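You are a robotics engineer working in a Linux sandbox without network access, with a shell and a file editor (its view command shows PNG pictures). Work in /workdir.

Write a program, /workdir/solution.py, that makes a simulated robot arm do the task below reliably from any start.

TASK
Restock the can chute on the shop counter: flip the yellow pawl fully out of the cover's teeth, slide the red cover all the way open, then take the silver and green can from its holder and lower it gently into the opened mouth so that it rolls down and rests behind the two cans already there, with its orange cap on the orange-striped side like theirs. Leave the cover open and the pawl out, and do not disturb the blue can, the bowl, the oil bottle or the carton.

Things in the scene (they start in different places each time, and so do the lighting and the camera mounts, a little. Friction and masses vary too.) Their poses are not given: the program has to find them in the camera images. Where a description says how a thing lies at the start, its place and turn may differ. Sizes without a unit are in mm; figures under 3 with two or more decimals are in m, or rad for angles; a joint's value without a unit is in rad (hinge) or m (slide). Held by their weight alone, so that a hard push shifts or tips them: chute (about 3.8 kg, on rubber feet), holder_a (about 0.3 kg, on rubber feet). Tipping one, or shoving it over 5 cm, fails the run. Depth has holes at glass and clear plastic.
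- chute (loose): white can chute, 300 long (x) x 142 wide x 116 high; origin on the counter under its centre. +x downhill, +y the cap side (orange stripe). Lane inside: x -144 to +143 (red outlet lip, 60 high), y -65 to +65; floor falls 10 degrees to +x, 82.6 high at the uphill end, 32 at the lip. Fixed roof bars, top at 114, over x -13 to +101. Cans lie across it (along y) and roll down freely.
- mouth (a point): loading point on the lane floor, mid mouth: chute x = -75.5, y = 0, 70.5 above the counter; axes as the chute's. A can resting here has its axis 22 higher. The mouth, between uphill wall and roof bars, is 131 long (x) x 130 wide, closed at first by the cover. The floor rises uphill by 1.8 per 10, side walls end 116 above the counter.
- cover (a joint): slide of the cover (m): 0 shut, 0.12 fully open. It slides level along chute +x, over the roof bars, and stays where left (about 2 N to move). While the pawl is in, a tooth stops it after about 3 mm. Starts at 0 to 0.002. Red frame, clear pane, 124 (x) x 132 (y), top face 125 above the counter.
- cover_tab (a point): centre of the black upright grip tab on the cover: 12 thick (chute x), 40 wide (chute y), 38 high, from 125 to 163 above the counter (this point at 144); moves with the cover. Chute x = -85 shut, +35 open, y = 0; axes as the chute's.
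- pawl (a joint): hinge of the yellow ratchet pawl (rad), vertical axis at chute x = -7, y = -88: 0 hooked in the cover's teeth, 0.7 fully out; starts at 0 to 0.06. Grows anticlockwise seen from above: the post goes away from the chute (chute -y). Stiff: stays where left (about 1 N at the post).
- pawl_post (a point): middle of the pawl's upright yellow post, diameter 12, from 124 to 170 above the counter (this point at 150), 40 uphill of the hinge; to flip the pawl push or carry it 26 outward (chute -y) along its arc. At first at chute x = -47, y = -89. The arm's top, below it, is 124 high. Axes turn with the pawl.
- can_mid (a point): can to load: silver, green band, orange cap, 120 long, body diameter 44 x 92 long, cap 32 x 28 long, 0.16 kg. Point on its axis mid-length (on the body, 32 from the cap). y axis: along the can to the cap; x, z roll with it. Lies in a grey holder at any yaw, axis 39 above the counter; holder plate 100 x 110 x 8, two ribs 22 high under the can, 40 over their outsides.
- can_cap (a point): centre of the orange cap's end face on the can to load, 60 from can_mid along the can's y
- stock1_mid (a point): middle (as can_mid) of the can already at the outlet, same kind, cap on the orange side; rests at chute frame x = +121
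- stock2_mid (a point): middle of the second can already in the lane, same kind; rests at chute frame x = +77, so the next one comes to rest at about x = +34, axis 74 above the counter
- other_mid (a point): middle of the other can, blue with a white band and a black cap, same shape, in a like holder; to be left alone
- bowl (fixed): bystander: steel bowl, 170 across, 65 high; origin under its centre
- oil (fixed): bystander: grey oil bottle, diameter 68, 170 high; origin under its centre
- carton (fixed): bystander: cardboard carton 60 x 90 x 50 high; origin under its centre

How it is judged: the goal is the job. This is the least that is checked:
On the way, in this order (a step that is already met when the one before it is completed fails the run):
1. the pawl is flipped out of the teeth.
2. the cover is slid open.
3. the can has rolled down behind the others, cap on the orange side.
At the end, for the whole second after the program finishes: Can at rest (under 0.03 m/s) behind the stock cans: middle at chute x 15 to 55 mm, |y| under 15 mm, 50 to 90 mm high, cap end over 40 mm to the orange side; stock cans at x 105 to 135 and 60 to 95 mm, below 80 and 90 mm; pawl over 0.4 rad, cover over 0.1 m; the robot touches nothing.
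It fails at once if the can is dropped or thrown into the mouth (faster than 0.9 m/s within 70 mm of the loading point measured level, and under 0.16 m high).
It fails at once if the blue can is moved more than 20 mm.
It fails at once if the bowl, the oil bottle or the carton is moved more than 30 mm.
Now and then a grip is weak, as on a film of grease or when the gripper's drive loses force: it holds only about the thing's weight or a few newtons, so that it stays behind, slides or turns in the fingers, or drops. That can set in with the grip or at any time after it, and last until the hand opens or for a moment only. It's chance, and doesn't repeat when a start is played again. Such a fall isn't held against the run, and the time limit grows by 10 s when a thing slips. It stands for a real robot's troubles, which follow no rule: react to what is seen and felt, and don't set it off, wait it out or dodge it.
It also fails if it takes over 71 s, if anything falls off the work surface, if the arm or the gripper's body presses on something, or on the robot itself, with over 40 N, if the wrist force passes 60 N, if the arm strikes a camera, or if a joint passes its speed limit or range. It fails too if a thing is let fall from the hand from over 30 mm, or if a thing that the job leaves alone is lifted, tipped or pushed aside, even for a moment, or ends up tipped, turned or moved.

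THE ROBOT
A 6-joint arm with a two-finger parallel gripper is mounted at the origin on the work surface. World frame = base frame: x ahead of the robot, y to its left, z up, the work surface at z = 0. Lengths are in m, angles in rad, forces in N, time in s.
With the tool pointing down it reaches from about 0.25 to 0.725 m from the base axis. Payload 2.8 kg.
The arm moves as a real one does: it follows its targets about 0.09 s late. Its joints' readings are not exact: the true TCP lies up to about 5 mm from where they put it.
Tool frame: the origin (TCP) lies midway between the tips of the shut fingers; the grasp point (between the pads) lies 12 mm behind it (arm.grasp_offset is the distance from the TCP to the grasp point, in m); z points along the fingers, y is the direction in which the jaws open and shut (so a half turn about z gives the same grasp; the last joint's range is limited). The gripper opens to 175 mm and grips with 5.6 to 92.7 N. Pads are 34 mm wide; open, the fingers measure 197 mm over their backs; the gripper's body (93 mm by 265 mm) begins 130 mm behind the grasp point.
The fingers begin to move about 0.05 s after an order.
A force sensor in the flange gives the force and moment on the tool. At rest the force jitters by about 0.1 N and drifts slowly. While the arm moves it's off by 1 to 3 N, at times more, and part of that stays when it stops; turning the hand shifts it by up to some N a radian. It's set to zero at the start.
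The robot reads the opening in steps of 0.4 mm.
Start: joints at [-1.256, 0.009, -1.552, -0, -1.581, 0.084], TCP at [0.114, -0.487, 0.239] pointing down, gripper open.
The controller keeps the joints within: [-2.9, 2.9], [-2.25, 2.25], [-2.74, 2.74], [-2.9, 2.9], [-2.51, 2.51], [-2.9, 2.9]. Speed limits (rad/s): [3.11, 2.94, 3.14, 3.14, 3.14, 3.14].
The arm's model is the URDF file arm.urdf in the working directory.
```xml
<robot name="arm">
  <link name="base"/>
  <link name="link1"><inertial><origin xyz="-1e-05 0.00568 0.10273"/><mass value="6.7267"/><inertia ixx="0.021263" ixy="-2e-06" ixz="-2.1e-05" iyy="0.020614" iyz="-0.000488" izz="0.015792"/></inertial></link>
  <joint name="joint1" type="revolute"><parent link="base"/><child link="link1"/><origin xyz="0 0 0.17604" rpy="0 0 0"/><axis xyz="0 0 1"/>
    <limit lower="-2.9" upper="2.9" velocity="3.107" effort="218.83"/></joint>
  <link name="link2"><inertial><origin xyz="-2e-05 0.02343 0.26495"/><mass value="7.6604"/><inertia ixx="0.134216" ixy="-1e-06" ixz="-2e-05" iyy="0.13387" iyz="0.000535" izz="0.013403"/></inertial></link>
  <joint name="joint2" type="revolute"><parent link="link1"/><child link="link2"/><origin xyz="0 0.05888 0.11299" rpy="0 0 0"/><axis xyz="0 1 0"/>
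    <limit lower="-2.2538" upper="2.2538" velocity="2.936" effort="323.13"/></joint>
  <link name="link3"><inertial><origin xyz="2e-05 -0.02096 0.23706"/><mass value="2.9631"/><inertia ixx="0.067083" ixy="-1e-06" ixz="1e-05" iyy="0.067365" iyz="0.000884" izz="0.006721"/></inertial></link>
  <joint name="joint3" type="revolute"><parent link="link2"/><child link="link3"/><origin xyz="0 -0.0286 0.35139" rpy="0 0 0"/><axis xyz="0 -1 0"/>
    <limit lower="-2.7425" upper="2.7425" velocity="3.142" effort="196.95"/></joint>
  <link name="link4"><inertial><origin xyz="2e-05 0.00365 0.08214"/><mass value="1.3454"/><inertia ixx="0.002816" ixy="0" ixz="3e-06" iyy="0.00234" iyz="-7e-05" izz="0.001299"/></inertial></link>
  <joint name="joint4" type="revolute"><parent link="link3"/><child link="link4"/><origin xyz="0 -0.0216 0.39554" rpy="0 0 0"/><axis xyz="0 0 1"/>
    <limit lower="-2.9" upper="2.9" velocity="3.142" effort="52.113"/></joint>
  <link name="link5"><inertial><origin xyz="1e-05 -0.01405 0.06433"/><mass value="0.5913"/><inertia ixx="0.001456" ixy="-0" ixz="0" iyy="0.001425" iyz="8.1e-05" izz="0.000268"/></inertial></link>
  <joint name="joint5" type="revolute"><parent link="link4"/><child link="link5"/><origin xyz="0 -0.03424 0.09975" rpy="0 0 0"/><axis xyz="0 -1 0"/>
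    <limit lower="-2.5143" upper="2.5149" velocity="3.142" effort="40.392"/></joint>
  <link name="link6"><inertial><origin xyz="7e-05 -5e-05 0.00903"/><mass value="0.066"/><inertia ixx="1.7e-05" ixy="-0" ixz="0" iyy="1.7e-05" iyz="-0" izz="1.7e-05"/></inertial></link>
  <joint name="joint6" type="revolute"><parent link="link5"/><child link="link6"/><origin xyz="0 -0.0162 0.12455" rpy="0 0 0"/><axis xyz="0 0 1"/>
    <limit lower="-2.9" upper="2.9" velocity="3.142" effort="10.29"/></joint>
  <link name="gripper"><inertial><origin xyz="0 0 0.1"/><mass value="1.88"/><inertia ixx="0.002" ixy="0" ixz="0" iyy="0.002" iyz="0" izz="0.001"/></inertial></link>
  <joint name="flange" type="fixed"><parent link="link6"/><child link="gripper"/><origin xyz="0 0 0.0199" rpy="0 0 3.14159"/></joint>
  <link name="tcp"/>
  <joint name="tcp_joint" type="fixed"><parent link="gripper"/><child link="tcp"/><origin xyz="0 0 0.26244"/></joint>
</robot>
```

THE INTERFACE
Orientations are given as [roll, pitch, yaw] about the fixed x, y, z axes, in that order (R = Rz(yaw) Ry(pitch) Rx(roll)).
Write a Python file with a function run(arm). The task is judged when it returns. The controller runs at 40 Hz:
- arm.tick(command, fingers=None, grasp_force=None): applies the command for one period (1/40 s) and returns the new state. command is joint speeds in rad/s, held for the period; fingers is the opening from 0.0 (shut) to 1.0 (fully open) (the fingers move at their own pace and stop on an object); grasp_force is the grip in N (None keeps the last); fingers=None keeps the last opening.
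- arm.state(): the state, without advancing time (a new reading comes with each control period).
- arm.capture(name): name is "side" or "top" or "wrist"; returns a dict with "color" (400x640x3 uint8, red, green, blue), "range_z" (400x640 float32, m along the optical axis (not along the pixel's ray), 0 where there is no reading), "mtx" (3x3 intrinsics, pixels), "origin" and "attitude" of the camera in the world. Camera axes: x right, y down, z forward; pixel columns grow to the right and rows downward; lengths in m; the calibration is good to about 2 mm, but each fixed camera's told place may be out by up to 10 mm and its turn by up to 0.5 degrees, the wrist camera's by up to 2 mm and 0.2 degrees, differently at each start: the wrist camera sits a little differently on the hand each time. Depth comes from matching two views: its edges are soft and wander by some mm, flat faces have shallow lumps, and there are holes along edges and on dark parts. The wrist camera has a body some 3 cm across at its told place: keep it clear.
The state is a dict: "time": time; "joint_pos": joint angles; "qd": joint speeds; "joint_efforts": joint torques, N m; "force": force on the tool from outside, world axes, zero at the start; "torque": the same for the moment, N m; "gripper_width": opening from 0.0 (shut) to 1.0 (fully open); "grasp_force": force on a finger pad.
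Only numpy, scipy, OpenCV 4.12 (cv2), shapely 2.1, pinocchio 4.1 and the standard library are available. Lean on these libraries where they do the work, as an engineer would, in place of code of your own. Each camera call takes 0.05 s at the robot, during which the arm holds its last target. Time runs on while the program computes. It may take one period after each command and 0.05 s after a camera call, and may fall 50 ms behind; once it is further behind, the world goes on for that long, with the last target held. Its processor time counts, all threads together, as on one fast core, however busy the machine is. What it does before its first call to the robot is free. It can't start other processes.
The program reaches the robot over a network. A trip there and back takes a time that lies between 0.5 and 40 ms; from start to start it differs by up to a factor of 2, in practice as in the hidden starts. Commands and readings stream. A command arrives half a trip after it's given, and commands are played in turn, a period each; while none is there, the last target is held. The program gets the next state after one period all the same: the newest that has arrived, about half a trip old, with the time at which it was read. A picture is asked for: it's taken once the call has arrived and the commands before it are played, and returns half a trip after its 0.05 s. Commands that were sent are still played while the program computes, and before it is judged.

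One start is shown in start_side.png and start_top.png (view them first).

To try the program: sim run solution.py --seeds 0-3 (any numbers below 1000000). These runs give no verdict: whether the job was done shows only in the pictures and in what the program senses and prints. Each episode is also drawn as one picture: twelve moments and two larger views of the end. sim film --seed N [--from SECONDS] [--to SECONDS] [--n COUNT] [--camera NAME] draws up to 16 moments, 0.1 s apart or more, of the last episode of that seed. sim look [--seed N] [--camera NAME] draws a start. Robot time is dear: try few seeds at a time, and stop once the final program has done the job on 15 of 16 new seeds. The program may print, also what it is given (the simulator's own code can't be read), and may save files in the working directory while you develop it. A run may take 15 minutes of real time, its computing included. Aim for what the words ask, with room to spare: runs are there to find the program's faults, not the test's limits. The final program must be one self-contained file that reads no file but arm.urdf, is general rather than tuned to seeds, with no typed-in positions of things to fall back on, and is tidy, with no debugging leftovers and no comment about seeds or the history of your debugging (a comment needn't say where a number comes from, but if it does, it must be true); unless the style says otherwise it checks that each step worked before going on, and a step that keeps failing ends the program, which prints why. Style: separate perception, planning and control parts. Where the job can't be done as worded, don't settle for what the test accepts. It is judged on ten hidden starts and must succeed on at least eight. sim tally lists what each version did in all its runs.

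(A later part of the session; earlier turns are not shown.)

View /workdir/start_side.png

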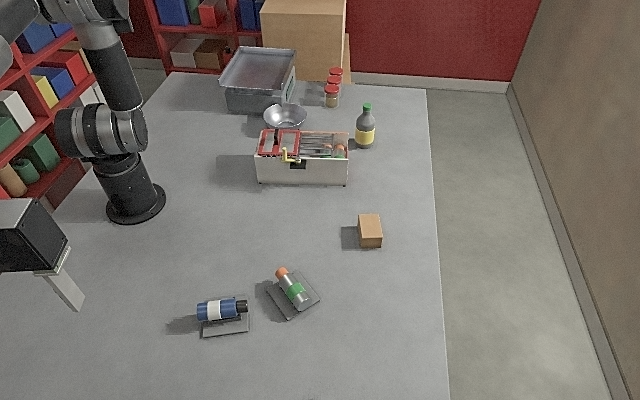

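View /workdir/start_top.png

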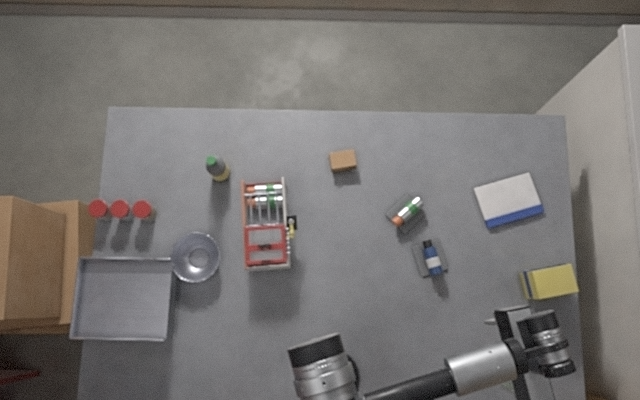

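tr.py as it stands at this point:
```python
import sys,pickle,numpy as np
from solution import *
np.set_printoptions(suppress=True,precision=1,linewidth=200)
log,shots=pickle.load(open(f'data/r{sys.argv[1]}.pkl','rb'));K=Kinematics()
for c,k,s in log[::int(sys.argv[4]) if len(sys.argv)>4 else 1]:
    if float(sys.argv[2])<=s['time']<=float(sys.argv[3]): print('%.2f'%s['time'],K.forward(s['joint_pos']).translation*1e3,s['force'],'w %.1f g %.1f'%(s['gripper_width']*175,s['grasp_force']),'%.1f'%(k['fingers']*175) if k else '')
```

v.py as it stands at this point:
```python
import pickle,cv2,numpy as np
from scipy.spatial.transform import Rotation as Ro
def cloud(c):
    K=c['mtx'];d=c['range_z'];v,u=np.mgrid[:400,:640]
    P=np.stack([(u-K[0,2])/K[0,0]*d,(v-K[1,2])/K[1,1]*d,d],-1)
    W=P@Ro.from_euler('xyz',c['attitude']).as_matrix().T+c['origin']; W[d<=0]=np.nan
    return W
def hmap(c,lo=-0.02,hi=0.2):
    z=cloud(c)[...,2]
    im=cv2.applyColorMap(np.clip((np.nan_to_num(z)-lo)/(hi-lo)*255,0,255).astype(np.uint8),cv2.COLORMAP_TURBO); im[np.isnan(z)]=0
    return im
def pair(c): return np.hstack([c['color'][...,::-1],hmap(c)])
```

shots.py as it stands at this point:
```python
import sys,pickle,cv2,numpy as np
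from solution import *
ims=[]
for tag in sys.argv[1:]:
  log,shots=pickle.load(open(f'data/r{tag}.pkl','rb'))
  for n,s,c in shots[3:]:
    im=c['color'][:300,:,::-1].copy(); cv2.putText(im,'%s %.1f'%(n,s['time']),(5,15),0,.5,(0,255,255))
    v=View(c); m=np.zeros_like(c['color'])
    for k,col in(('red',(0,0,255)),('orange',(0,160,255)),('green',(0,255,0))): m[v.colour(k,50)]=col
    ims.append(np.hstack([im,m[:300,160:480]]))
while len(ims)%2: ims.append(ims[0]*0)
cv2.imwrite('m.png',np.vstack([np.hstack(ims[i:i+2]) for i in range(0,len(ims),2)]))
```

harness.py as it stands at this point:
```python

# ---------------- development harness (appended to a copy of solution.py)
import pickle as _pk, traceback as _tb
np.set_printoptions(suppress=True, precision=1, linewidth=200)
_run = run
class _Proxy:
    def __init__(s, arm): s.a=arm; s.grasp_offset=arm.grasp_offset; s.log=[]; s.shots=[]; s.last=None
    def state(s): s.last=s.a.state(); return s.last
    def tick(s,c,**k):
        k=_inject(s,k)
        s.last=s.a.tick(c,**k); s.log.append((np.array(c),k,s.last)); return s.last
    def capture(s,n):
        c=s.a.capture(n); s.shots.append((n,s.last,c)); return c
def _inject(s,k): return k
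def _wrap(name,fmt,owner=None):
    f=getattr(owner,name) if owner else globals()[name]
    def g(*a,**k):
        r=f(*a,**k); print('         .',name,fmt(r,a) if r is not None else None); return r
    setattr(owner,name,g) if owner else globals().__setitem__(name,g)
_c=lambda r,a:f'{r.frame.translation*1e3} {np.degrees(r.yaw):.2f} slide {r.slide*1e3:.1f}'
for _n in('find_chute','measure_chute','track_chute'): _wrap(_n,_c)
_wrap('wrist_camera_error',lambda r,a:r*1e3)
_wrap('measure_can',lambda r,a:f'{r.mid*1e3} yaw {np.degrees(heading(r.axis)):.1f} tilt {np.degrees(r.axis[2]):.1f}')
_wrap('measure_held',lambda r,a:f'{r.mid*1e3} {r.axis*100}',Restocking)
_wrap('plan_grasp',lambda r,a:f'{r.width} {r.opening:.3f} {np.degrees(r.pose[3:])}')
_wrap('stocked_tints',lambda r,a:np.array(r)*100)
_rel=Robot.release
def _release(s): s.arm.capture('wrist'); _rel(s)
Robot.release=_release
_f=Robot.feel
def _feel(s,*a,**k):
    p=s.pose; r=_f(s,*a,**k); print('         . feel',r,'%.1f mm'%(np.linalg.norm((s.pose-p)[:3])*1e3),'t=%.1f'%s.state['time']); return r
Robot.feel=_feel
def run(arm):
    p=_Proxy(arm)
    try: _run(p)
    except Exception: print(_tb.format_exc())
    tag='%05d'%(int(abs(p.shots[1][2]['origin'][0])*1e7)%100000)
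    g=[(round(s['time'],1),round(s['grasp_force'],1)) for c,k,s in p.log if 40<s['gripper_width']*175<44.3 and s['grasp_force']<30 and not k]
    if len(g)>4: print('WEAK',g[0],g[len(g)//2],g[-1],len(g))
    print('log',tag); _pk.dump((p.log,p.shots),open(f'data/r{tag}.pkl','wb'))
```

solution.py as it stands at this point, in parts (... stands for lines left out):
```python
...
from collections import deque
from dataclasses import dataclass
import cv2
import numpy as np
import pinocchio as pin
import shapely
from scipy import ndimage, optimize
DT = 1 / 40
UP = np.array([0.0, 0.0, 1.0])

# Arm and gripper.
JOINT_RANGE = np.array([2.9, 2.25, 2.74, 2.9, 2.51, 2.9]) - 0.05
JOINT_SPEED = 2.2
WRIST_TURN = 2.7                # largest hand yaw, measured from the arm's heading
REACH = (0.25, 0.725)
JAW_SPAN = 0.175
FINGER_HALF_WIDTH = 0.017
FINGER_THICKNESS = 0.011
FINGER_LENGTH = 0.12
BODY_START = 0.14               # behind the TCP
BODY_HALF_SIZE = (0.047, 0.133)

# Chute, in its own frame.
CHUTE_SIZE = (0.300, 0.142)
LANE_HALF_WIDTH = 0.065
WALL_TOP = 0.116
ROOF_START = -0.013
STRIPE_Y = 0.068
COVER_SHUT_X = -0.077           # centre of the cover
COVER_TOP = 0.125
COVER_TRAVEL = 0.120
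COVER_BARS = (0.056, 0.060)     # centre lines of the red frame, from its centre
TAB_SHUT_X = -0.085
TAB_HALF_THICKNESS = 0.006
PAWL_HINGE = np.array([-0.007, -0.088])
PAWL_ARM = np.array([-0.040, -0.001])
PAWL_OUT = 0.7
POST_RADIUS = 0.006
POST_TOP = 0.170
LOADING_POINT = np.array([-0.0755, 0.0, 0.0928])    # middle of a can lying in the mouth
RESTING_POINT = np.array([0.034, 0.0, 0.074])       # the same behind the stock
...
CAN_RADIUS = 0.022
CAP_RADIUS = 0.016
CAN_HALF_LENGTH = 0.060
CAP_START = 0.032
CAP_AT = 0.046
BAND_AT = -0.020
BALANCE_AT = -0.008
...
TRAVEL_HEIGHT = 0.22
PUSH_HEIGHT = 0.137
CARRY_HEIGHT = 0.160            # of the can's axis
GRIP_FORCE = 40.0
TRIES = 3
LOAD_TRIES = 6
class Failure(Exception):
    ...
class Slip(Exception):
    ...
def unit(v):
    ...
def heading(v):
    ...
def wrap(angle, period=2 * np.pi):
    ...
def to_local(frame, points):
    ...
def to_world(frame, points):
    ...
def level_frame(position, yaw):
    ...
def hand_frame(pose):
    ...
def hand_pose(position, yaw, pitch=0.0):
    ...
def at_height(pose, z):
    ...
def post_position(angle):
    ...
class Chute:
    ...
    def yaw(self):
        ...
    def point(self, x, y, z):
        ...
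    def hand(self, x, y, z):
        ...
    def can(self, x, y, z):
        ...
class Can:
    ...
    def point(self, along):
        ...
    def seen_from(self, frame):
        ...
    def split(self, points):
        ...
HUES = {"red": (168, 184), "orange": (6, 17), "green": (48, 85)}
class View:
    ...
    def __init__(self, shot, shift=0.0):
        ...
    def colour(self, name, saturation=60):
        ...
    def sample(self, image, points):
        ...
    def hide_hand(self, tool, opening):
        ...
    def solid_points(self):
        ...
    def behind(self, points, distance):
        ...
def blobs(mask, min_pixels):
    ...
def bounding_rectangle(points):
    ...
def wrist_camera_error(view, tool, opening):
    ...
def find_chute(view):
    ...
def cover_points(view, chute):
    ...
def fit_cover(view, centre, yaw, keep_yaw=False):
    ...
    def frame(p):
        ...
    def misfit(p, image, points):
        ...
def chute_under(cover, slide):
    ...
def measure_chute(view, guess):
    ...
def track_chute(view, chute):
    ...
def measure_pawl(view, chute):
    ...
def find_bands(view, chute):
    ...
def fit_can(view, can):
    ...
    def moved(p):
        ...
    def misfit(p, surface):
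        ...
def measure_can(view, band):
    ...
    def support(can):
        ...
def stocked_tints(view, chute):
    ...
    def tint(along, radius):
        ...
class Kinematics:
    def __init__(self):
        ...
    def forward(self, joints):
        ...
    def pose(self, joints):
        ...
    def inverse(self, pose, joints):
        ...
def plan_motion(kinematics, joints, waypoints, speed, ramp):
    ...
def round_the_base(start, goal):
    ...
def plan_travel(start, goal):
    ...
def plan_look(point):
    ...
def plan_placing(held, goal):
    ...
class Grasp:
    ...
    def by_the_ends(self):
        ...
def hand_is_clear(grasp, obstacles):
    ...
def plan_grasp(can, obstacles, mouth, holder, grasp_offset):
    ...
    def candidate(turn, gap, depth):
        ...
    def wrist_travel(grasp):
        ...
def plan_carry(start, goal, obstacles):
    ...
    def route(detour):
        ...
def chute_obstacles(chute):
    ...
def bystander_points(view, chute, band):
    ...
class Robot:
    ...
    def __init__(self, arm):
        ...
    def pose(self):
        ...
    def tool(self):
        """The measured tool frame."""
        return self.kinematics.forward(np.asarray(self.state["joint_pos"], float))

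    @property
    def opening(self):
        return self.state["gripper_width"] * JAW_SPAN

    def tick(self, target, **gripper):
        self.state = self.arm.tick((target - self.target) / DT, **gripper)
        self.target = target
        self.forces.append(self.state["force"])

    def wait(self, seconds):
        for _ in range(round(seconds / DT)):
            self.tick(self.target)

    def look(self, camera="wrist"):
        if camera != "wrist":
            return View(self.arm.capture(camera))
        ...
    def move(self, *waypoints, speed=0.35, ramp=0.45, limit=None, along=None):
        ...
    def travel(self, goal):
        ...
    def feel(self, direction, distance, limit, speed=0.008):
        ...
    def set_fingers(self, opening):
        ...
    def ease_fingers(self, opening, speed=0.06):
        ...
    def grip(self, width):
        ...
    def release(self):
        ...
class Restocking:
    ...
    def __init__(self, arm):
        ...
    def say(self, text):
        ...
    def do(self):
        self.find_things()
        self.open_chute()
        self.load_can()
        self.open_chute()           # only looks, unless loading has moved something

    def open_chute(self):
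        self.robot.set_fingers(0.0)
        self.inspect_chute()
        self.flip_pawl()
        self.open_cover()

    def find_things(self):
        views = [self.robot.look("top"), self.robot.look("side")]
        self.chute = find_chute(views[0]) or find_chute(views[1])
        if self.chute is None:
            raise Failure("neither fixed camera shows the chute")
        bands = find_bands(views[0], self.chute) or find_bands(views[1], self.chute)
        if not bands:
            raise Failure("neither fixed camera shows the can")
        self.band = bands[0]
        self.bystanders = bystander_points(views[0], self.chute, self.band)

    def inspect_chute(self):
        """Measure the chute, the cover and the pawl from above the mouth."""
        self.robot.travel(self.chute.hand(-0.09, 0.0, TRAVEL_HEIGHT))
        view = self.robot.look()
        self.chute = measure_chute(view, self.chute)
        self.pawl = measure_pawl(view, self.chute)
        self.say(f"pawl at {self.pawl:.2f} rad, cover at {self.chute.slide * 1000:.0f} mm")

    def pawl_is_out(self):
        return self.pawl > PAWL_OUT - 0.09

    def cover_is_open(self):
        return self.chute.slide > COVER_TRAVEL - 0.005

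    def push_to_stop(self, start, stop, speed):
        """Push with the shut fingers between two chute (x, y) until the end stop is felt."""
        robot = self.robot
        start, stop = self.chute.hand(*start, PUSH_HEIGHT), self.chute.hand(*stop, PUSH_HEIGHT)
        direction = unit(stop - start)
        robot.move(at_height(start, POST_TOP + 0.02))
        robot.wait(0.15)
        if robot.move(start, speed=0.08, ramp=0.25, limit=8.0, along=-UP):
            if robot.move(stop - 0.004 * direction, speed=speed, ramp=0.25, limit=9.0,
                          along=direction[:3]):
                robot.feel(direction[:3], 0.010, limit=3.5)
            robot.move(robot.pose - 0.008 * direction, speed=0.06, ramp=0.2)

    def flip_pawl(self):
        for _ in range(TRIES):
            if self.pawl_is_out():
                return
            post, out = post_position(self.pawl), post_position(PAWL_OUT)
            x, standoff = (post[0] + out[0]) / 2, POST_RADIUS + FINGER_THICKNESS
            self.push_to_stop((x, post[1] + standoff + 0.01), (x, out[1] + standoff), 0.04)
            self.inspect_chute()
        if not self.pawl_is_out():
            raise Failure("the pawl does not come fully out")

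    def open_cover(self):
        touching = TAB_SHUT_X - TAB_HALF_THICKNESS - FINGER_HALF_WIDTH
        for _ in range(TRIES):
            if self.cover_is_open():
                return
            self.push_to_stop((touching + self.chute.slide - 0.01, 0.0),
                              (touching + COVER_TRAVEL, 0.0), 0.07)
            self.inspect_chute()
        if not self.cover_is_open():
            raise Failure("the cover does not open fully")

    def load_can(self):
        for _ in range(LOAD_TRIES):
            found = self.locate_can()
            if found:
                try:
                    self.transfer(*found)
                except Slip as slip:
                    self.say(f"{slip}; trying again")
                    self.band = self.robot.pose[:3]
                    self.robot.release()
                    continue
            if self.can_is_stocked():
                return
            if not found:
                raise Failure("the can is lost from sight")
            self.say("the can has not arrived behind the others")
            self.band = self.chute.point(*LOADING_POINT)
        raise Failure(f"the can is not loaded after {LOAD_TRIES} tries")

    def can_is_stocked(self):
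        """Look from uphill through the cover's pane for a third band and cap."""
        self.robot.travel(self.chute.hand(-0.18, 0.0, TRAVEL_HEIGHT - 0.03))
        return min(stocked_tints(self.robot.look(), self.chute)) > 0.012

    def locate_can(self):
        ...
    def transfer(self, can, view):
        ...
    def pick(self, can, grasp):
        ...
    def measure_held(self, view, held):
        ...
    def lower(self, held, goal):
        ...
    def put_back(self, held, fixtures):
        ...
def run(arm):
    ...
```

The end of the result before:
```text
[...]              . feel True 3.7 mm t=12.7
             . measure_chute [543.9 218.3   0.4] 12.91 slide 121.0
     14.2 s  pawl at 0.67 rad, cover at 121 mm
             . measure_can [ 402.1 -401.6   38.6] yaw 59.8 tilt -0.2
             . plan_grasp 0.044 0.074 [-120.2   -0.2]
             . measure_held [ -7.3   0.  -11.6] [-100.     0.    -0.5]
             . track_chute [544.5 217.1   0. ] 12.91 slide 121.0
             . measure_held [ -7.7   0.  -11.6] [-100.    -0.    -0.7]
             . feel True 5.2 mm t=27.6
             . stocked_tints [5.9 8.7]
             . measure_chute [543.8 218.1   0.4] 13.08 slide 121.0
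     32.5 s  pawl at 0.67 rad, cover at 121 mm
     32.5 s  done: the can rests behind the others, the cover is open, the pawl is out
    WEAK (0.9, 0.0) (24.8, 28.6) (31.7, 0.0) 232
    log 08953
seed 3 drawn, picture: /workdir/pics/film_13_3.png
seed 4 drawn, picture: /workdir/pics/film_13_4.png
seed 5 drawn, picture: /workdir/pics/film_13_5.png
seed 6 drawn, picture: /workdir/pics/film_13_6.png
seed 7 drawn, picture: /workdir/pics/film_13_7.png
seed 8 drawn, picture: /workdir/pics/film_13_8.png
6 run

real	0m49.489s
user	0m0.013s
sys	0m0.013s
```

```bash
cd /workdir; cat > ends.py <<'E'
import sys,pickle,cv2,numpy as np
rows=[]
for tag in sys.argv[1:]:
  log,shots=pickle.load(open(f'data/r{tag}.pkl','rb'))
  r=[]
  for n,s,c in shots[-4:]:
    im=cv2.resize(c['color'][:290,140:460,::-1],None,fx=1.5,fy=1.5,interpolation=cv2.INTER_CUBIC); cv2.putText(im,'%s %.1f'%(tag,s['time']),(5,15),0,.5,(0,255,255)); r.append(im)
  rows.append(np.hstack(r))
cv2.imwrite('m.png',np.vstack(rows))
E
python3 ends.py 59797 09590 14371 08953; python3 tr.py 08953 19.5 28.5 8
```

View /workdir/m.png

```text
19.54 [ 398.3 -408.8   27.3] [-3.1  5.4  0.6] w 67.1 g 0.0 60.6
19.74 [ 398.3 -408.8   27.4] [-3.5  5.6  0.6] w 55.4 g 0.0 48.8
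19.94 [ 398.3 -408.8   27.4] [-3.3  5.6  0.6] w 43.7 g 20.6 
20.14 [ 398.2 -408.8   27.3] [-4.   5.7  0.7] w 43.7 g 40.0 
20.34 [ 398.2 -408.8   27.3] [-3.9  5.6  0.7] w 43.7 g 40.0 
20.54 [ 397.6 -408.2   30.8] [-4.2  5.7 -3. ] w 43.7 g 40.0 
20.74 [ 399.1 -409.6   50.5] [-3.8  5.4 -0.3] w 43.7 g 40.0 
20.94 [ 398.9 -409.4   53.7] [-3.2  5.7 -1.3] w 43.7 g 40.0 
21.22 [ 398.7 -409.3   53.7] [-3.   5.  -1.3] w 43.7 g 40.0 
21.42 [ 396.8 -407.6   60.4] [-3.3  5.3 -4.5] w 43.7 g 40.0 
21.62 [ 397.8 -408.5  101.6] [-3.9  5.3 -2.7] w 43.7 g 40.0 
21.82 [ 400.3 -399.4  141.4] [-3.9  3.2 -1.1] w 43.7 g 40.0 
22.02 [ 408.5 -358.2  151.3] [-1.9  3.7 -0.9] w 43.7 g 28.6 
22.22 [ 415.8 -307.   151.2] [-3.3  2.4 -1.6] w 43.7 g 28.6 
22.42 [ 424.7 -257.7  151.3] [-3.1  3.7 -1.4] w 43.7 g 28.6 
22.62 [ 433.7 -208.5  151.3] [-2.   2.8 -1. ] w 43.7 g 28.6 
22.82 [ 442.9 -159.3  151.3] [-2.2 -0.1 -1.6] w 43.7 g 28.6 
23.02 [ 452.  -110.   151.4] [-1.1  2.6 -3.2] w 43.7 g 28.6 
23.22 [460.4 -60.6 151.4] [-1.2  0.4 -0.8] w 43.7 g 28.6 
23.42 [466.6 -11.3 151.3] [ 0.4  0.1 -0.4] w 43.7 g 28.6 
23.62 [466.6  38.2 151.1] [-0.1  0.8 -1. ] w 43.7 g 28.6 
23.82 [462.6  88.  151.5] [ 2.2 -1.2 -1.6] w 43.7 g 28.6 
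24.02 [461.1 137.5 151.9] [-1.1 -1.5 -0.9] w 43.7 g 28.6 
24.22 [467.5 180.6 151.6] [ 0.3  1.8 -1. ] w 43.7 g 28.6 
24.42 [471.  194.  149.7] [ 0.   0.7 -1.4] w 43.7 g 28.6 
24.70 [471.9 194.2 149.8] [-0.1 -0.1 -1.4] w 43.7 g 28.6 
24.90 [472.5 194.  149.9] [ 0.1 -0.2 -0.8] w 43.7 g 28.6 
25.10 [473.  193.8 149.4] [ 0.3  0.2 -1.1] w 43.7 g 28.6 
25.30 [474.4 193.9 143.5] [ 0.5  0.6 -0.3] w 43.7 g 28.6 
25.50 [473.3 193.  132. ] [ 0.9  1.4 -1.7] w 43.7 g 28.6 
25.70 [473.2 193.  122. ] [ 0.5  0.6 -0.2] w 43.7 g 28.6 
25.90 [473.2 192.8 111.9] [ 0.1  0.5 -0.6] w 43.7 g 28.6 
26.10 [473.1 192.8 101.9] [ 0.2  0.7 -0.8] w 43.7 g 28.6 
26.30 [473.1 192.8  91.9] [ 0.3 -0.3 -1.2] w 43.7 g 28.6 
26.50 [472.8 192.7  85.7] [ 0.4  0.7 -1.2] w 43.7 g 28.6 
26.70 [473.  192.8  85.6] [-0.2  0.2 -1. ] w 43.7 g 28.6 
26.90 [473.4 193.   85.6] [-0.1  0.7 -0.6] w 43.7 g 28.6 
27.10 [473.3 193.   84.3] [-0.2 -0.1 -0.6] w 43.7 g 28.6 
27.30 [473.2 192.9  82.6] [ 0.4  0.6 -1.4] w 43.7 g 28.6 
27.50 [473.2 192.9  81.2] [ 0.2  0.4 -0.9] w 43.7 g 28.6 
27.77 [473.5 193.   80.6] [ 0.6 -0.   2.7] w 43.7 g 28.6 45.1
27.98 [473.4 193.   80.6] [0.5 0.3 0.2] w 47.6 g 0.0 50.7
28.18 [473.4 193.   80.6] [0.3 0.5 0.4] w 53.3 g 0.1 
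28.38 [473.4 193.   80.6] [0.1 0.4 0.3] w 55.8 g 0.1
```

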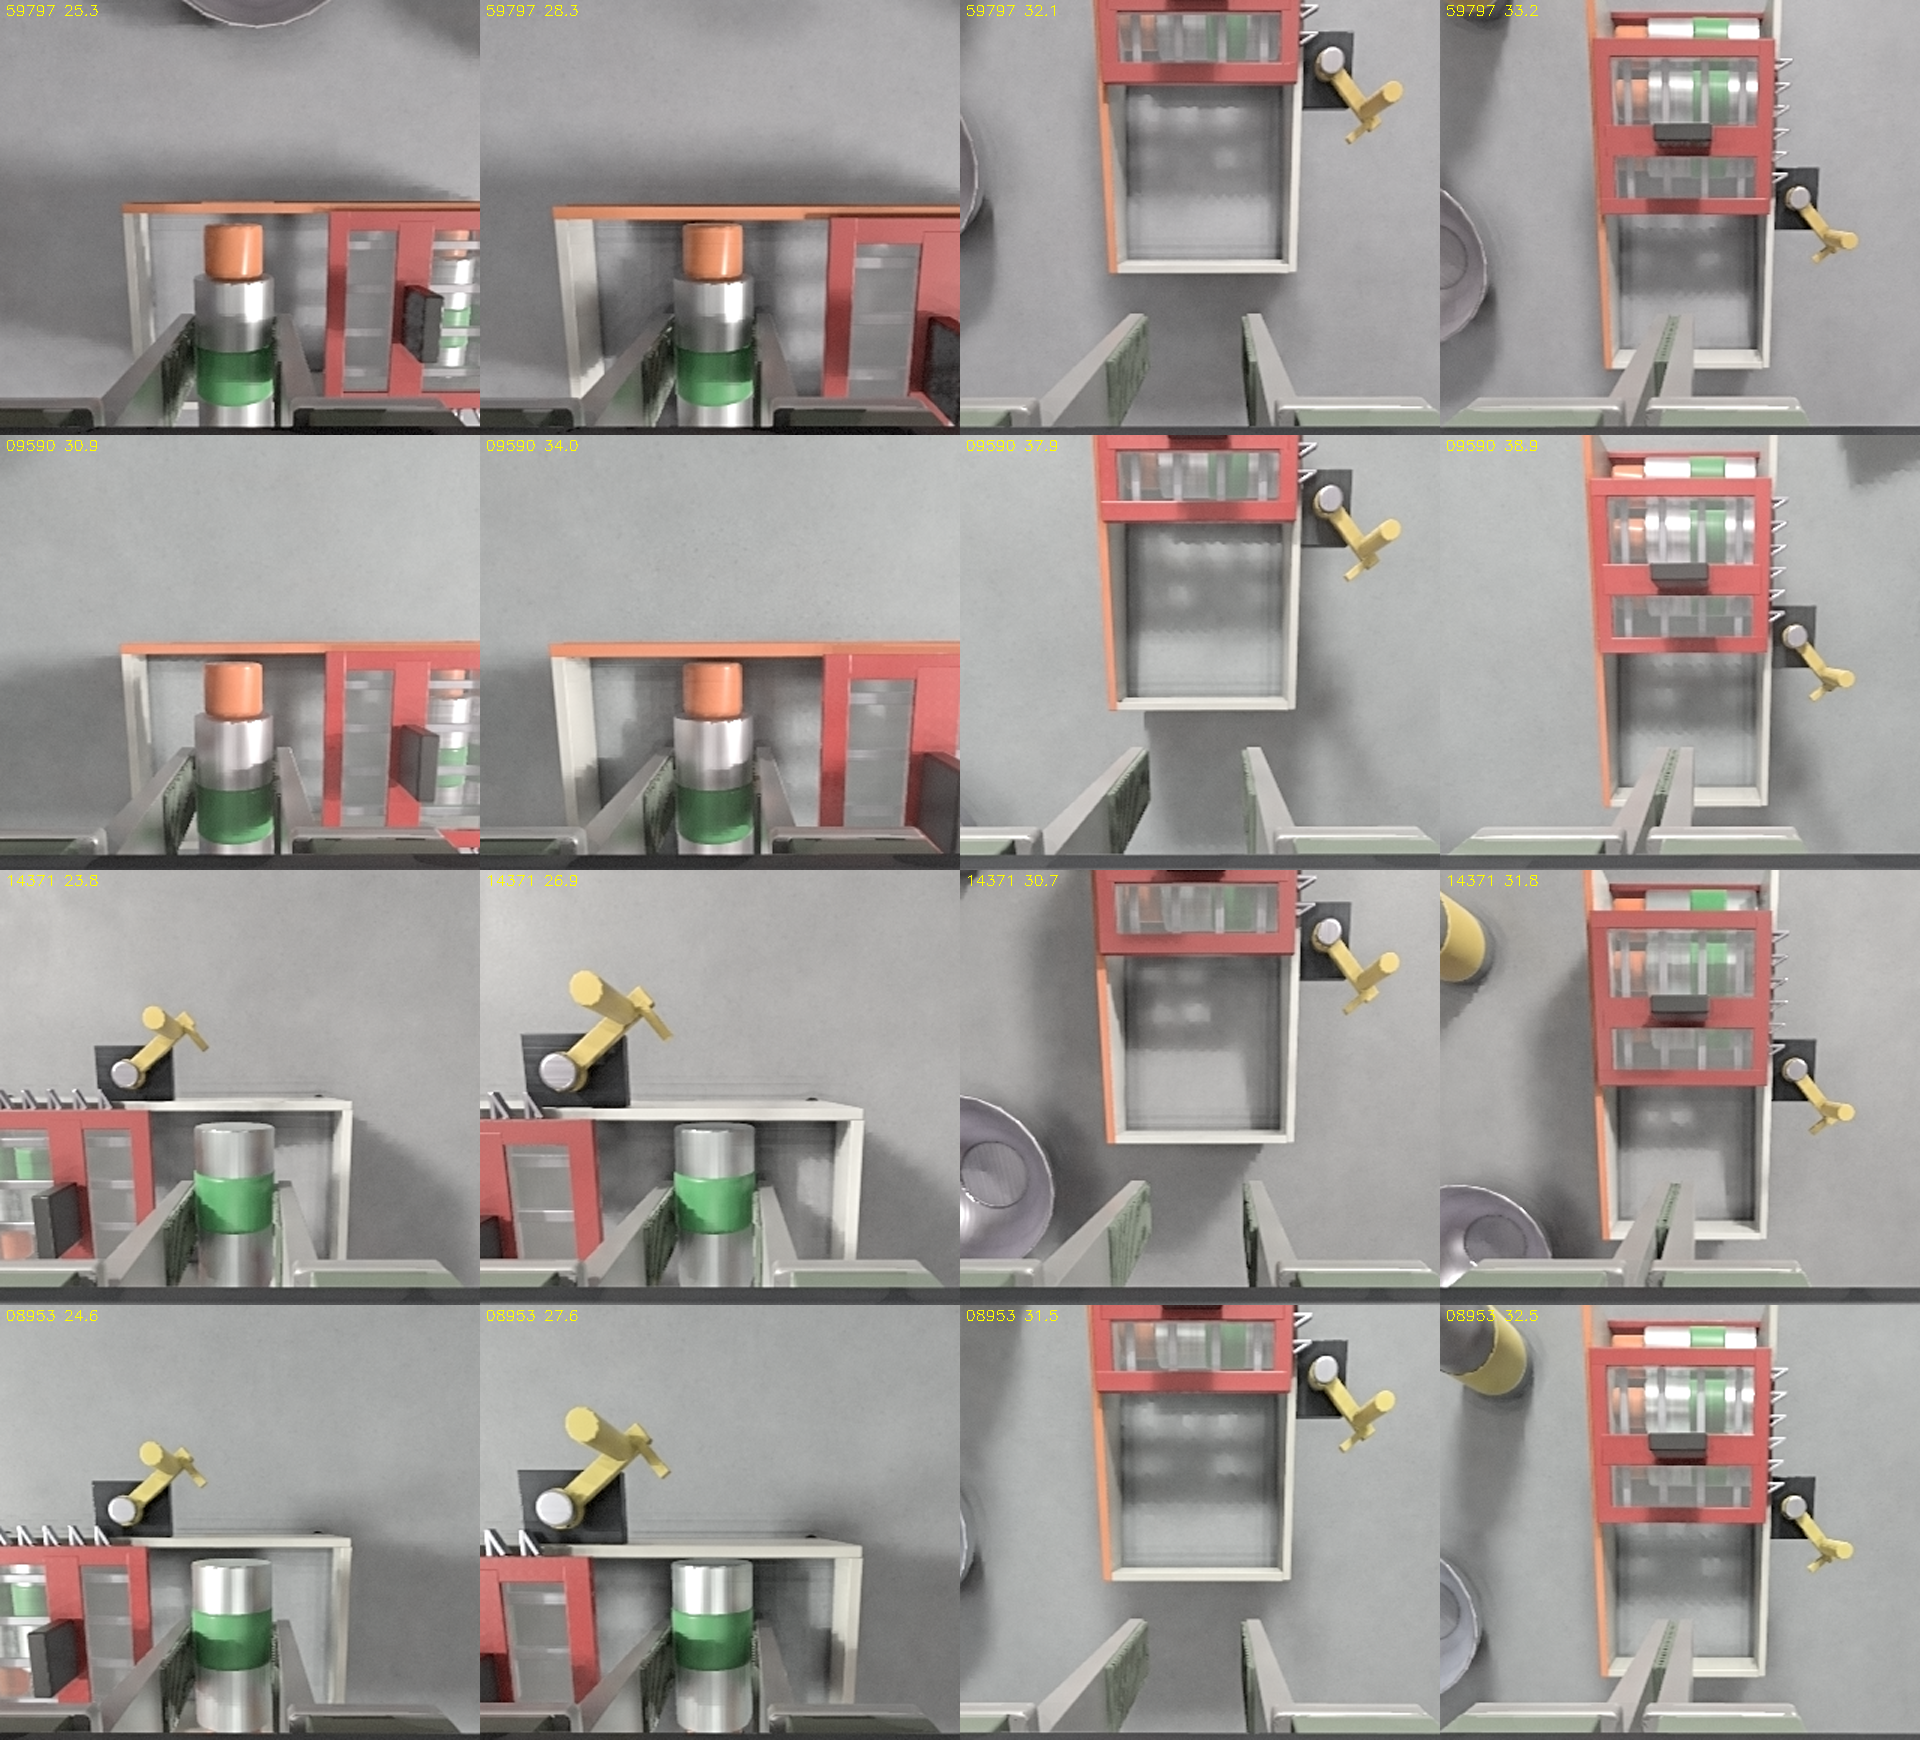

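```bash
cd /workdir; cat > gap.py <<'E'
import sys,pickle
from solution import *
K=Kinematics()
for tag in sys.argv[1:]:
  log,shots=pickle.load(open(f'data/r{tag}.pkl','rb'))
  n,s,c=shots[-3]; T=K.forward(s['joint_pos']); v=View(c); v.hide_hand(T,.044)
  P=to_local(T,v.points[v.colour('green')]);P=P[abs(P[:,1])<.02]; sg=1 if np.median(P[:,0])<0 else -1
  can=fit_can(v,Can(np.array([sg*.008,0,-.0115]),np.array([sg,0,0.])).seen_from(T.inverse())).seen_from(T)
  x=np.arange(.04,.095,.00025); z=can.mid[2]-(.116-.0928)
  im=(v.rgb[...,0].astype('f')-v.rgb[...,2]) if sg>0 else v.rgb[...,1].astype('f')
  pr=np.mean([v.sample(im,to_world(T,np.c_[x,x*0+y,x*0+z])) for y in(-.035,-.03,.03,.035)],0)
  k=x[pr>(pr.max()+np.median(pr))/2]
  print(tag,sg,'wall %.1f..%.1f  offset of the can from the lane middle %.1f'%(k[0]*1e3,k[-1]*1e3,(can.mid[0]-(k[0]-.065))*1e3))
E
python3 gap.py 59797 09590 14371 65426 56802 08953
python3 - <<'E'
s=open('solution.py').read()
def rep(a,b):
    global s
    assert s.count(a)==1,a
    s=s.replace(a,b)
rep('''    def tick(self, target, **gripper):
''','''    def tick(self, target, **gripper):
        """Play one period; a grip that sags is asked for more force while it does."""
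        if self.held_width and self.state["grasp_force"] < 0.5 * GRIP_FORCE:
            gripper["grasp_force"] = MAX_GRIP_FORCE
        elif self.held_width and self.state["grasp_force"] > 1.5 * GRIP_FORCE:
            gripper["grasp_force"] = GRIP_FORCE
''')
rep("JAW_SPAN = 0.175\n","JAW_SPAN = 0.175\nMAX_GRIP_FORCE = 90.0\n")
rep("self.chute)) > 0.012","self.chute)) > 0.02")
a=s.index("    def pawl_is_out");b=s.index("    def load_can")
s=s[:a]+'''    def pawl_is_out(self):
        return self.pawl > PAWL_OUT - 0.12

    def cover_is_open(self):
        return self.chute.slide > COVER_TRAVEL - 0.005

    def push_to_stop(self, start, stop, speed):
        """Push with the shut fingers between two chute (x, y); return whether a stop was felt."""
        robot, felt = self.robot, False
        start, stop = self.chute.hand(*start, PUSH_HEIGHT), self.chute.hand(*stop, PUSH_HEIGHT)
        direction = unit(stop - start)
        robot.move(at_height(start, POST_TOP + 0.02))
        robot.wait(0.15)
        if robot.move(start, speed=0.08, ramp=0.25, limit=8.0, along=-UP):
            if robot.move(stop - 0.004 * direction, speed=speed, ramp=0.25, limit=10.0,
                          along=direction[:3]):
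                felt = robot.feel(direction[:3], 0.010, limit=4.5)
            robot.move(robot.pose - 0.008 * direction, speed=0.06, ramp=0.2)
        return felt

    def flip_pawl(self):
        standoff, out = POST_RADIUS + FINGER_THICKNESS, post_position(PAWL_OUT)
        for _ in range(TRIES):
            post = post_position(self.pawl)
            x = (post[0] + out[0]) / 2
            felt = self.push_to_stop((x, post[1] + standoff + 0.01), (x, out[1] + standoff), 0.04)
            self.inspect_chute(self.chute.slide)
            if felt and self.pawl_is_out():
                break
        if not self.pawl_is_out():
            raise Failure("the pawl does not come fully out")

    def open_cover(self):
        touching = TAB_SHUT_X - TAB_HALF_THICKNESS - FINGER_HALF_WIDTH
        for _ in range(TRIES):
            felt = self.push_to_stop((touching + self.chute.slide - 0.01, 0.0),
                                     (touching + COVER_TRAVEL, 0.0), 0.07)
            self.inspect_chute(COVER_TRAVEL)
            if felt and self.cover_is_open():
                break
        if not self.cover_is_open():
            raise Failure("the cover does not open fully")

'''+s[b:]
a=s.index("        self.open_chute()\n");b=s.index("    def find_things")
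s=s[:a]+'''        self.inspect_chute(0.0)
        self.flip_pawl()
        self.open_cover()
        self.load_can()
        self.inspect_chute(COVER_TRAVEL)
        if not self.pawl_is_out():
            self.flip_pawl()
        if not self.cover_is_open():
            self.open_cover()

'''+s[b:]
rep('''    def inspect_chute(self):
        """Measure the chute, the cover and the pawl from above the mouth."""
        self.robot.travel(self.chute.hand(-0.09, 0.0, TRAVEL_HEIGHT))''','''    def inspect_chute(self, expected_slide):
        """Measure the chute, the cover and the pawl from where the fingers hide least."""
        self.robot.set_fingers(0.0)
        self.robot.travel(self.chute.hand(-0.135 + expected_slide / 3, 0.0, TRAVEL_HEIGHT))''')
open('solution.py','w').write(s)
s=open('harness.py').read()
rep("def _inject(s,k): return k","""import os as _os
_plan=open('inject.txt').read().split() if _os.path.exists('inject.txt') else []
_J={}
_init=Restocking.__init__
def _i(s,a): _J['job']=s; _init(s,a)
Restocking.__init__=_i
def _inject(s,k):
    j=_J['job']
    if not _plan or not hasattr(j,'robot'): return k
    if 'n' not in _J and j.robot.held_width:
        p=j.robot.tool.translation; l=to_local(j.chute.frame,p); kind,val=_plan[0],float(_plan[1])
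        if (kind=='z' and p[2]>val) or (kind=='y' and l[1]>val) or (kind=='m' and abs(l[1])<.02 and l[2]<val):
            _J['n']=0; print('         ! let go at',l*1e3,'t=%.1f'%s.last['time'])
    if 'n' in _J:
        _J['n']+=1
        if _J['n']<=8: return dict(fingers=.047/.175)
        if _J['n']==9: return dict(fingers=0.0)
    return k""")
open('harness.py','w').write(s)
E
cat solution.py harness.py > dev.py
i=9; for p in "z 0.09" "y -0.33" "y -0.17" "m 0.145"; do echo $p > inject.txt; sim run dev.py --seeds $i | grep -v -e _chute -e camera_error; i=$((i+1)); done; rm inject.txt
```

```text
59797 1 wall 71.8..78.3  offset of the can from the lane middle 2.8
09590 1 wall 70.8..77.5  offset of the can from the lane middle 0.8
14371 -1 wall 57.5..62.8  offset of the can from the lane middle -0.1
65426 -1 wall 56.0..61.3  offset of the can from the lane middle 0.1
56802 1 wall 73.5..80.3  offset of the can from the lane middle 0.3
08953 -1 wall 56.5..61.3  offset of the can from the lane middle 0.2
seed 9: ran (26.72 s, 0.07 s of it while the program computed)
  peaks (forces smoothed over 0.04 s; joint_speed as a share of its limit): {'wrist_N': 10.37, 'joint_speed': 0.42}
  printed:
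      2.5 s  pawl at 0.04 rad, cover at 2 mm
             . feel True 6.7 mm t=6.7
      8.2 s  pawl at 0.69 rad, cover at 1 mm
             . feel True 4.5 mm t=13.0
     14.5 s  pawl at 0.70 rad, cover at 120 mm
             . measure_can [ 624.1 -314.5   39.3] yaw 173.0 tilt -0.7
             . plan_grasp 0.044 0.074 [-7.  -0.7]
             . measure_held [-10.1  -0.  -11.2] [-100.     0.    -0.3]
             ! let go at [ -48.2 -456.7   90.7] t=20.9
     21.5 s  the can slipped out of the fingers; trying again
             . measure_can [484.9  25.2  21.9] yaw -166.8 tilt -0.5
             . measure_can [485.   25.3  21.8] yaw -167.3 tilt -0.4
     25.3 s  giving up: there is no room for the fingers round the can
    log 34547
seed 9 drawn, picture: /workdir/pics/film_14_9.png
1 run
seed 10: ran (28.67 s)
  peaks (forces smoothed over 0.04 s; joint_speed as a share of its limit): {'wrist_N': 14.89, 'joint_speed': 0.53}
  printed:
      2.5 s  pawl at -0.01 rad, cover at 2 mm
             . feel True 6.7 mm t=6.8
      8.4 s  pawl at 0.66 rad, cover at 0 mm
             . feel True 4.3 mm t=13.2
     14.7 s  pawl at 0.69 rad, cover at 121 mm
             . measure_can [ 404.  -280.9   37.5] yaw -135.8 tilt -0.3
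             . plan_grasp 0.044 0.074 [-135.8    0.3]
             . measure_held [ 10.6   0.  -11.2] [100.    0.    0.6]
             ! let go at [ -65.5 -329.3  151.2] t=23.4
     23.9 s  the can slipped out of the fingers; trying again
             . measure_can [471.4  37.6  21.1] yaw -18.5 tilt 0.2
             . measure_can [480.2  61.   20.6] yaw -17.4 tilt -0.5
             . measure_can [480.5  61.8  20.6] yaw -17.0 tilt -0.5
     27.3 s  giving up: there is no room for the fingers round the can
    log 77384
seed 10 drawn, picture: /workdir/pics/film_15_10.png
1 run
seed 11: ran (52.58 s, 0.06 s of it while the program computed)
  peaks (forces smoothed over 0.04 s; joint_speed as a share of its limit): {'wrist_N': 13.04, 'joint_speed': 0.66}
  printed:
      2.3 s  pawl at 0.01 rad, cover at 0 mm
             . feel True 6.7 mm t=6.6
      8.2 s  pawl at 0.69 rad, cover at 1 mm
             . feel True 4.7 mm t=13.0
     14.5 s  pawl at 0.66 rad, cover at 119 mm
             . measure_can [ 427.8 -296.8   37.6] yaw 178.4 tilt -0.4
             . plan_grasp 0.044 0.074 [-1.6 -0.4]
             . measure_held [ -9.3   0.  -11.2] [-100.    0.    0.]
             ! let go at [-113.1 -169.4  152.1] t=22.4
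     22.9 s  the can slipped out of the fingers; trying again
             . measure_can [ 354.7 -141.3   19.8] yaw -110.1 tilt -0.3
             . measure_can [ 353.3 -142.1   20.2] yaw -110.9 tilt -0.0
             . measure_can [ 353.  -141.9   20.3] yaw -111.2 tilt 0.3
             . plan_grasp 0.044 0.074 [-111.2   -0.3]
     31.2 s  poor grip (44 mm, 6 N); trying again
             . measure_can [ 354.4 -142.4   20.2] yaw -111.2 tilt -0.1
             . measure_can [ 354.5 -142.7   20.2] yaw -111.2 tilt -0.0
             . plan_grasp 0.044 0.074 [-111.2    0. ]
             . measure_held [  8.5   0.  -11.4] [100.    0.    0.9]
             . measure_held [  8.5   0.  -11.3] [100.    0.    1.1]
             . feel True 6.0 mm t=46.2
             . stocked_tints [5.4 7.9]
     51.1 s  pawl at 0.69 rad, cover at 120 mm
     51.1 s  done: the can rests behind the others, the cover is open, the pawl is out
    WEAK (16.4, 0.0) (31.1, 8.5) (50.3, 0.0) 7
    log 53366
seed 11 drawn, picture: /workdir/pics/film_16_11.png
1 run
seed 12: ran (31.49 s)
  peaks (forces smoothed over 0.04 s; joint_speed as a share of its limit): {'wrist_N': 12.02, 'joint_speed': 0.55}
  printed:
      2.4 s  pawl at 0.00 rad, cover at 1 mm
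             . feel True 7.5 mm t=6.8
      8.4 s  pawl at 0.68 rad, cover at 1 mm
             . feel True 4.7 mm t=13.2
     14.7 s  pawl at 0.69 rad, cover at 121 mm
             . measure_can [ 659.1 -232.2   39.7] yaw 79.2 tilt -0.1
             . plan_grasp 0.044 0.074 [79.2  0.1]
             . measure_held [  6.9  -0.  -11.3] [100.   -0.    0.4]
             . measure_held [  7.   -0.  -11.4] [100.   -0.    0.4]
             ! let go at [-73.6  -5.7 144.3] t=24.9
     25.5 s  the can slipped out of the fingers; trying again
             . stocked_tints [6.6 6.9]
     30.1 s  pawl at 0.68 rad, cover at 122 mm
     30.1 s  done: the can rests behind the others, the cover is open, the pawl is out
    log 69282
seed 12 drawn, picture: /workdir/pics/film_17_12.png
1 run
```

```bash
cd /workdir; python3 -c "
import pickle;from v import *
cv2.imwrite('m.png',np.vstack([cv2.resize(pair(pickle.load(open(f'data/r{t}.pkl','rb'))[1][-1][2])[:300],None,fx=1.5,fy=1.5) for t in ('34547','77384')]))"; sim film --seed 9 --from 20.8 --to 24 --n 12
```

View /workdir/m.png

```text
picture: /workdir/pics/part_0_9.png
```

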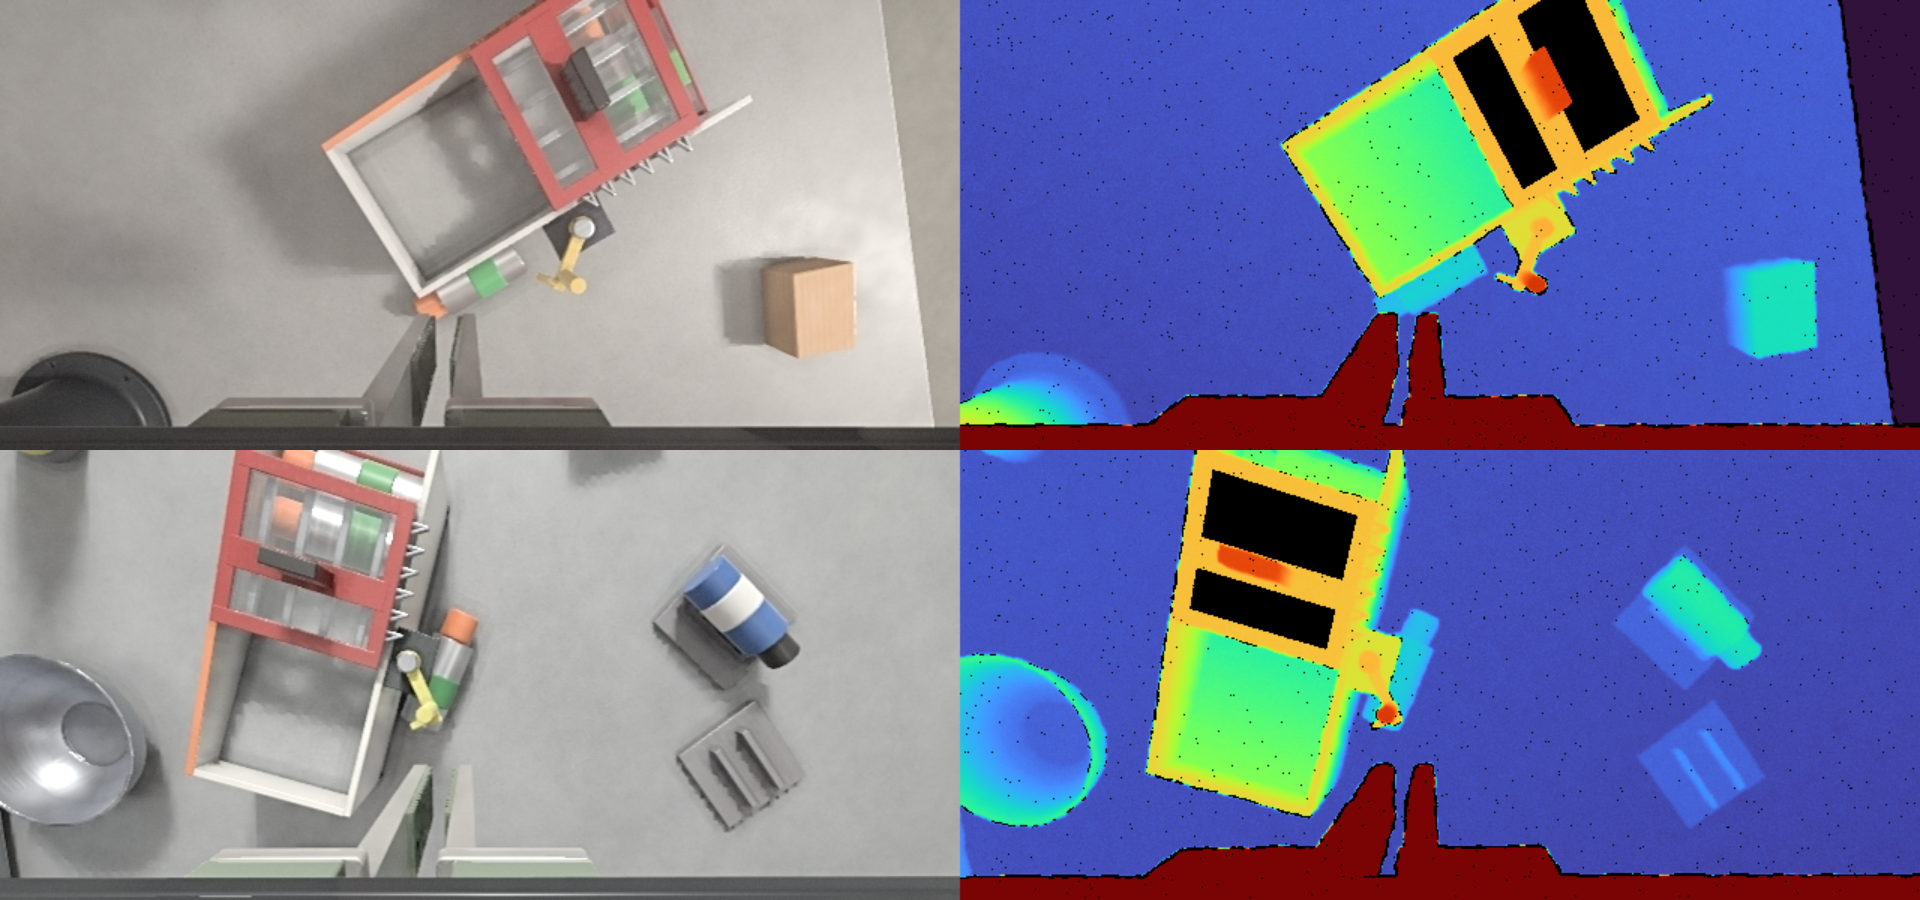

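```bash
cd /workdir; cat > trk.py <<'E'
import sys,pickle
from solution import *
import solution
K=Kinematics();ims=[]
def mk(s,c,err):
  T=K.forward(s['joint_pos']); v=View(c,-T.rotation@err); v.hide_hand(T,s['gripper_width']*.175); return v,T
for tag in sys.argv[1:]:
  log,shots=pickle.load(open(f'data/r{tag}.pkl','rb'))
  n,s,c=shots[0]; err=wrist_camera_error(View(c),K.forward(s['joint_pos']),.175)
  ch=find_chute(View(shots[1][2])); v,T=mk(*shots[5][1:],err); ch=measure_chute(v,ch)
  v,T=mk(*shots[-4][1:],err); sg=np.sign(to_local(ch.frame,v.camera.translation)[1])
  t=to_local(ch.frame,track_chute(v,ch).frame.translation)[1]
  P=to_local(ch.frame,v.points.reshape(-1,3)); m=(abs(P[:,2]-.116)<.004)&(abs(P[:,0]+.08)<.055)&(abs(P[:,1]-sg*.068)<.012)
  y=np.arange(.05,.09,.0002); im=(v.rgb[...,0].astype('f')-v.rgb[...,2]) if sg>0 else v.rgb[...,1].astype('f')
  pr=np.mean([v.sample(im,to_world(ch.frame,np.c_[y*0+x,sg*y,y*0+.116])) for x in(-.13,-.12,-.11,-.04,-.03)],0)
  k=y[pr>(pr.max()+np.median(pr))/2]
  T2=K.forward(shots[-3][1]['joint_pos'])
  print(tag,sg,'cover %.1f depthwall %.1f (%d) colourwall %.1f   tcp y at bottom %.1f'%(t*1e3,(np.median(P[m,1])-sg*.068)*1e3,m.sum(),sg*(k.mean()-.068)*1e3,to_local(ch.frame,T2.translation)[1]*1e3))
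  r=v.rgb.copy(); r[v.colour('red',45)]=(255,0,255); r[v.colour('green')]=(0,255,255); ims.append(cv2.resize(r[120:290,160:480,::-1],None,fx=2,fy=2))
cv2.imwrite('m.png',np.vstack([np.hstack(ims[:3]),np.hstack(ims[3:6])]))
E
python3 trk.py 59797 09590 14371 65426 56802 08953
```

View /workdir/m.png

```text
59797 1.0 cover 1.6 depthwall -0.1 (586) colourwall -0.3   tcp y at bottom -7.6
09590 1.0 cover -0.5 depthwall -1.0 (629) colourwall -0.8   tcp y at bottom -6.3
14371 -1.0 cover -1.5 depthwall -1.6 (476) colourwall -1.2   tcp y at bottom -10.9
65426 -1.0 cover -1.0 depthwall -0.8 (503) colourwall 0.0   tcp y at bottom -9.6
56802 1.0 cover -0.7 depthwall 0.2 (538) colourwall -0.0   tcp y at bottom -9.0
08953 -1.0 cover -1.3 depthwall -0.6 (491) colourwall 0.0   tcp y at bottom -8.9
```

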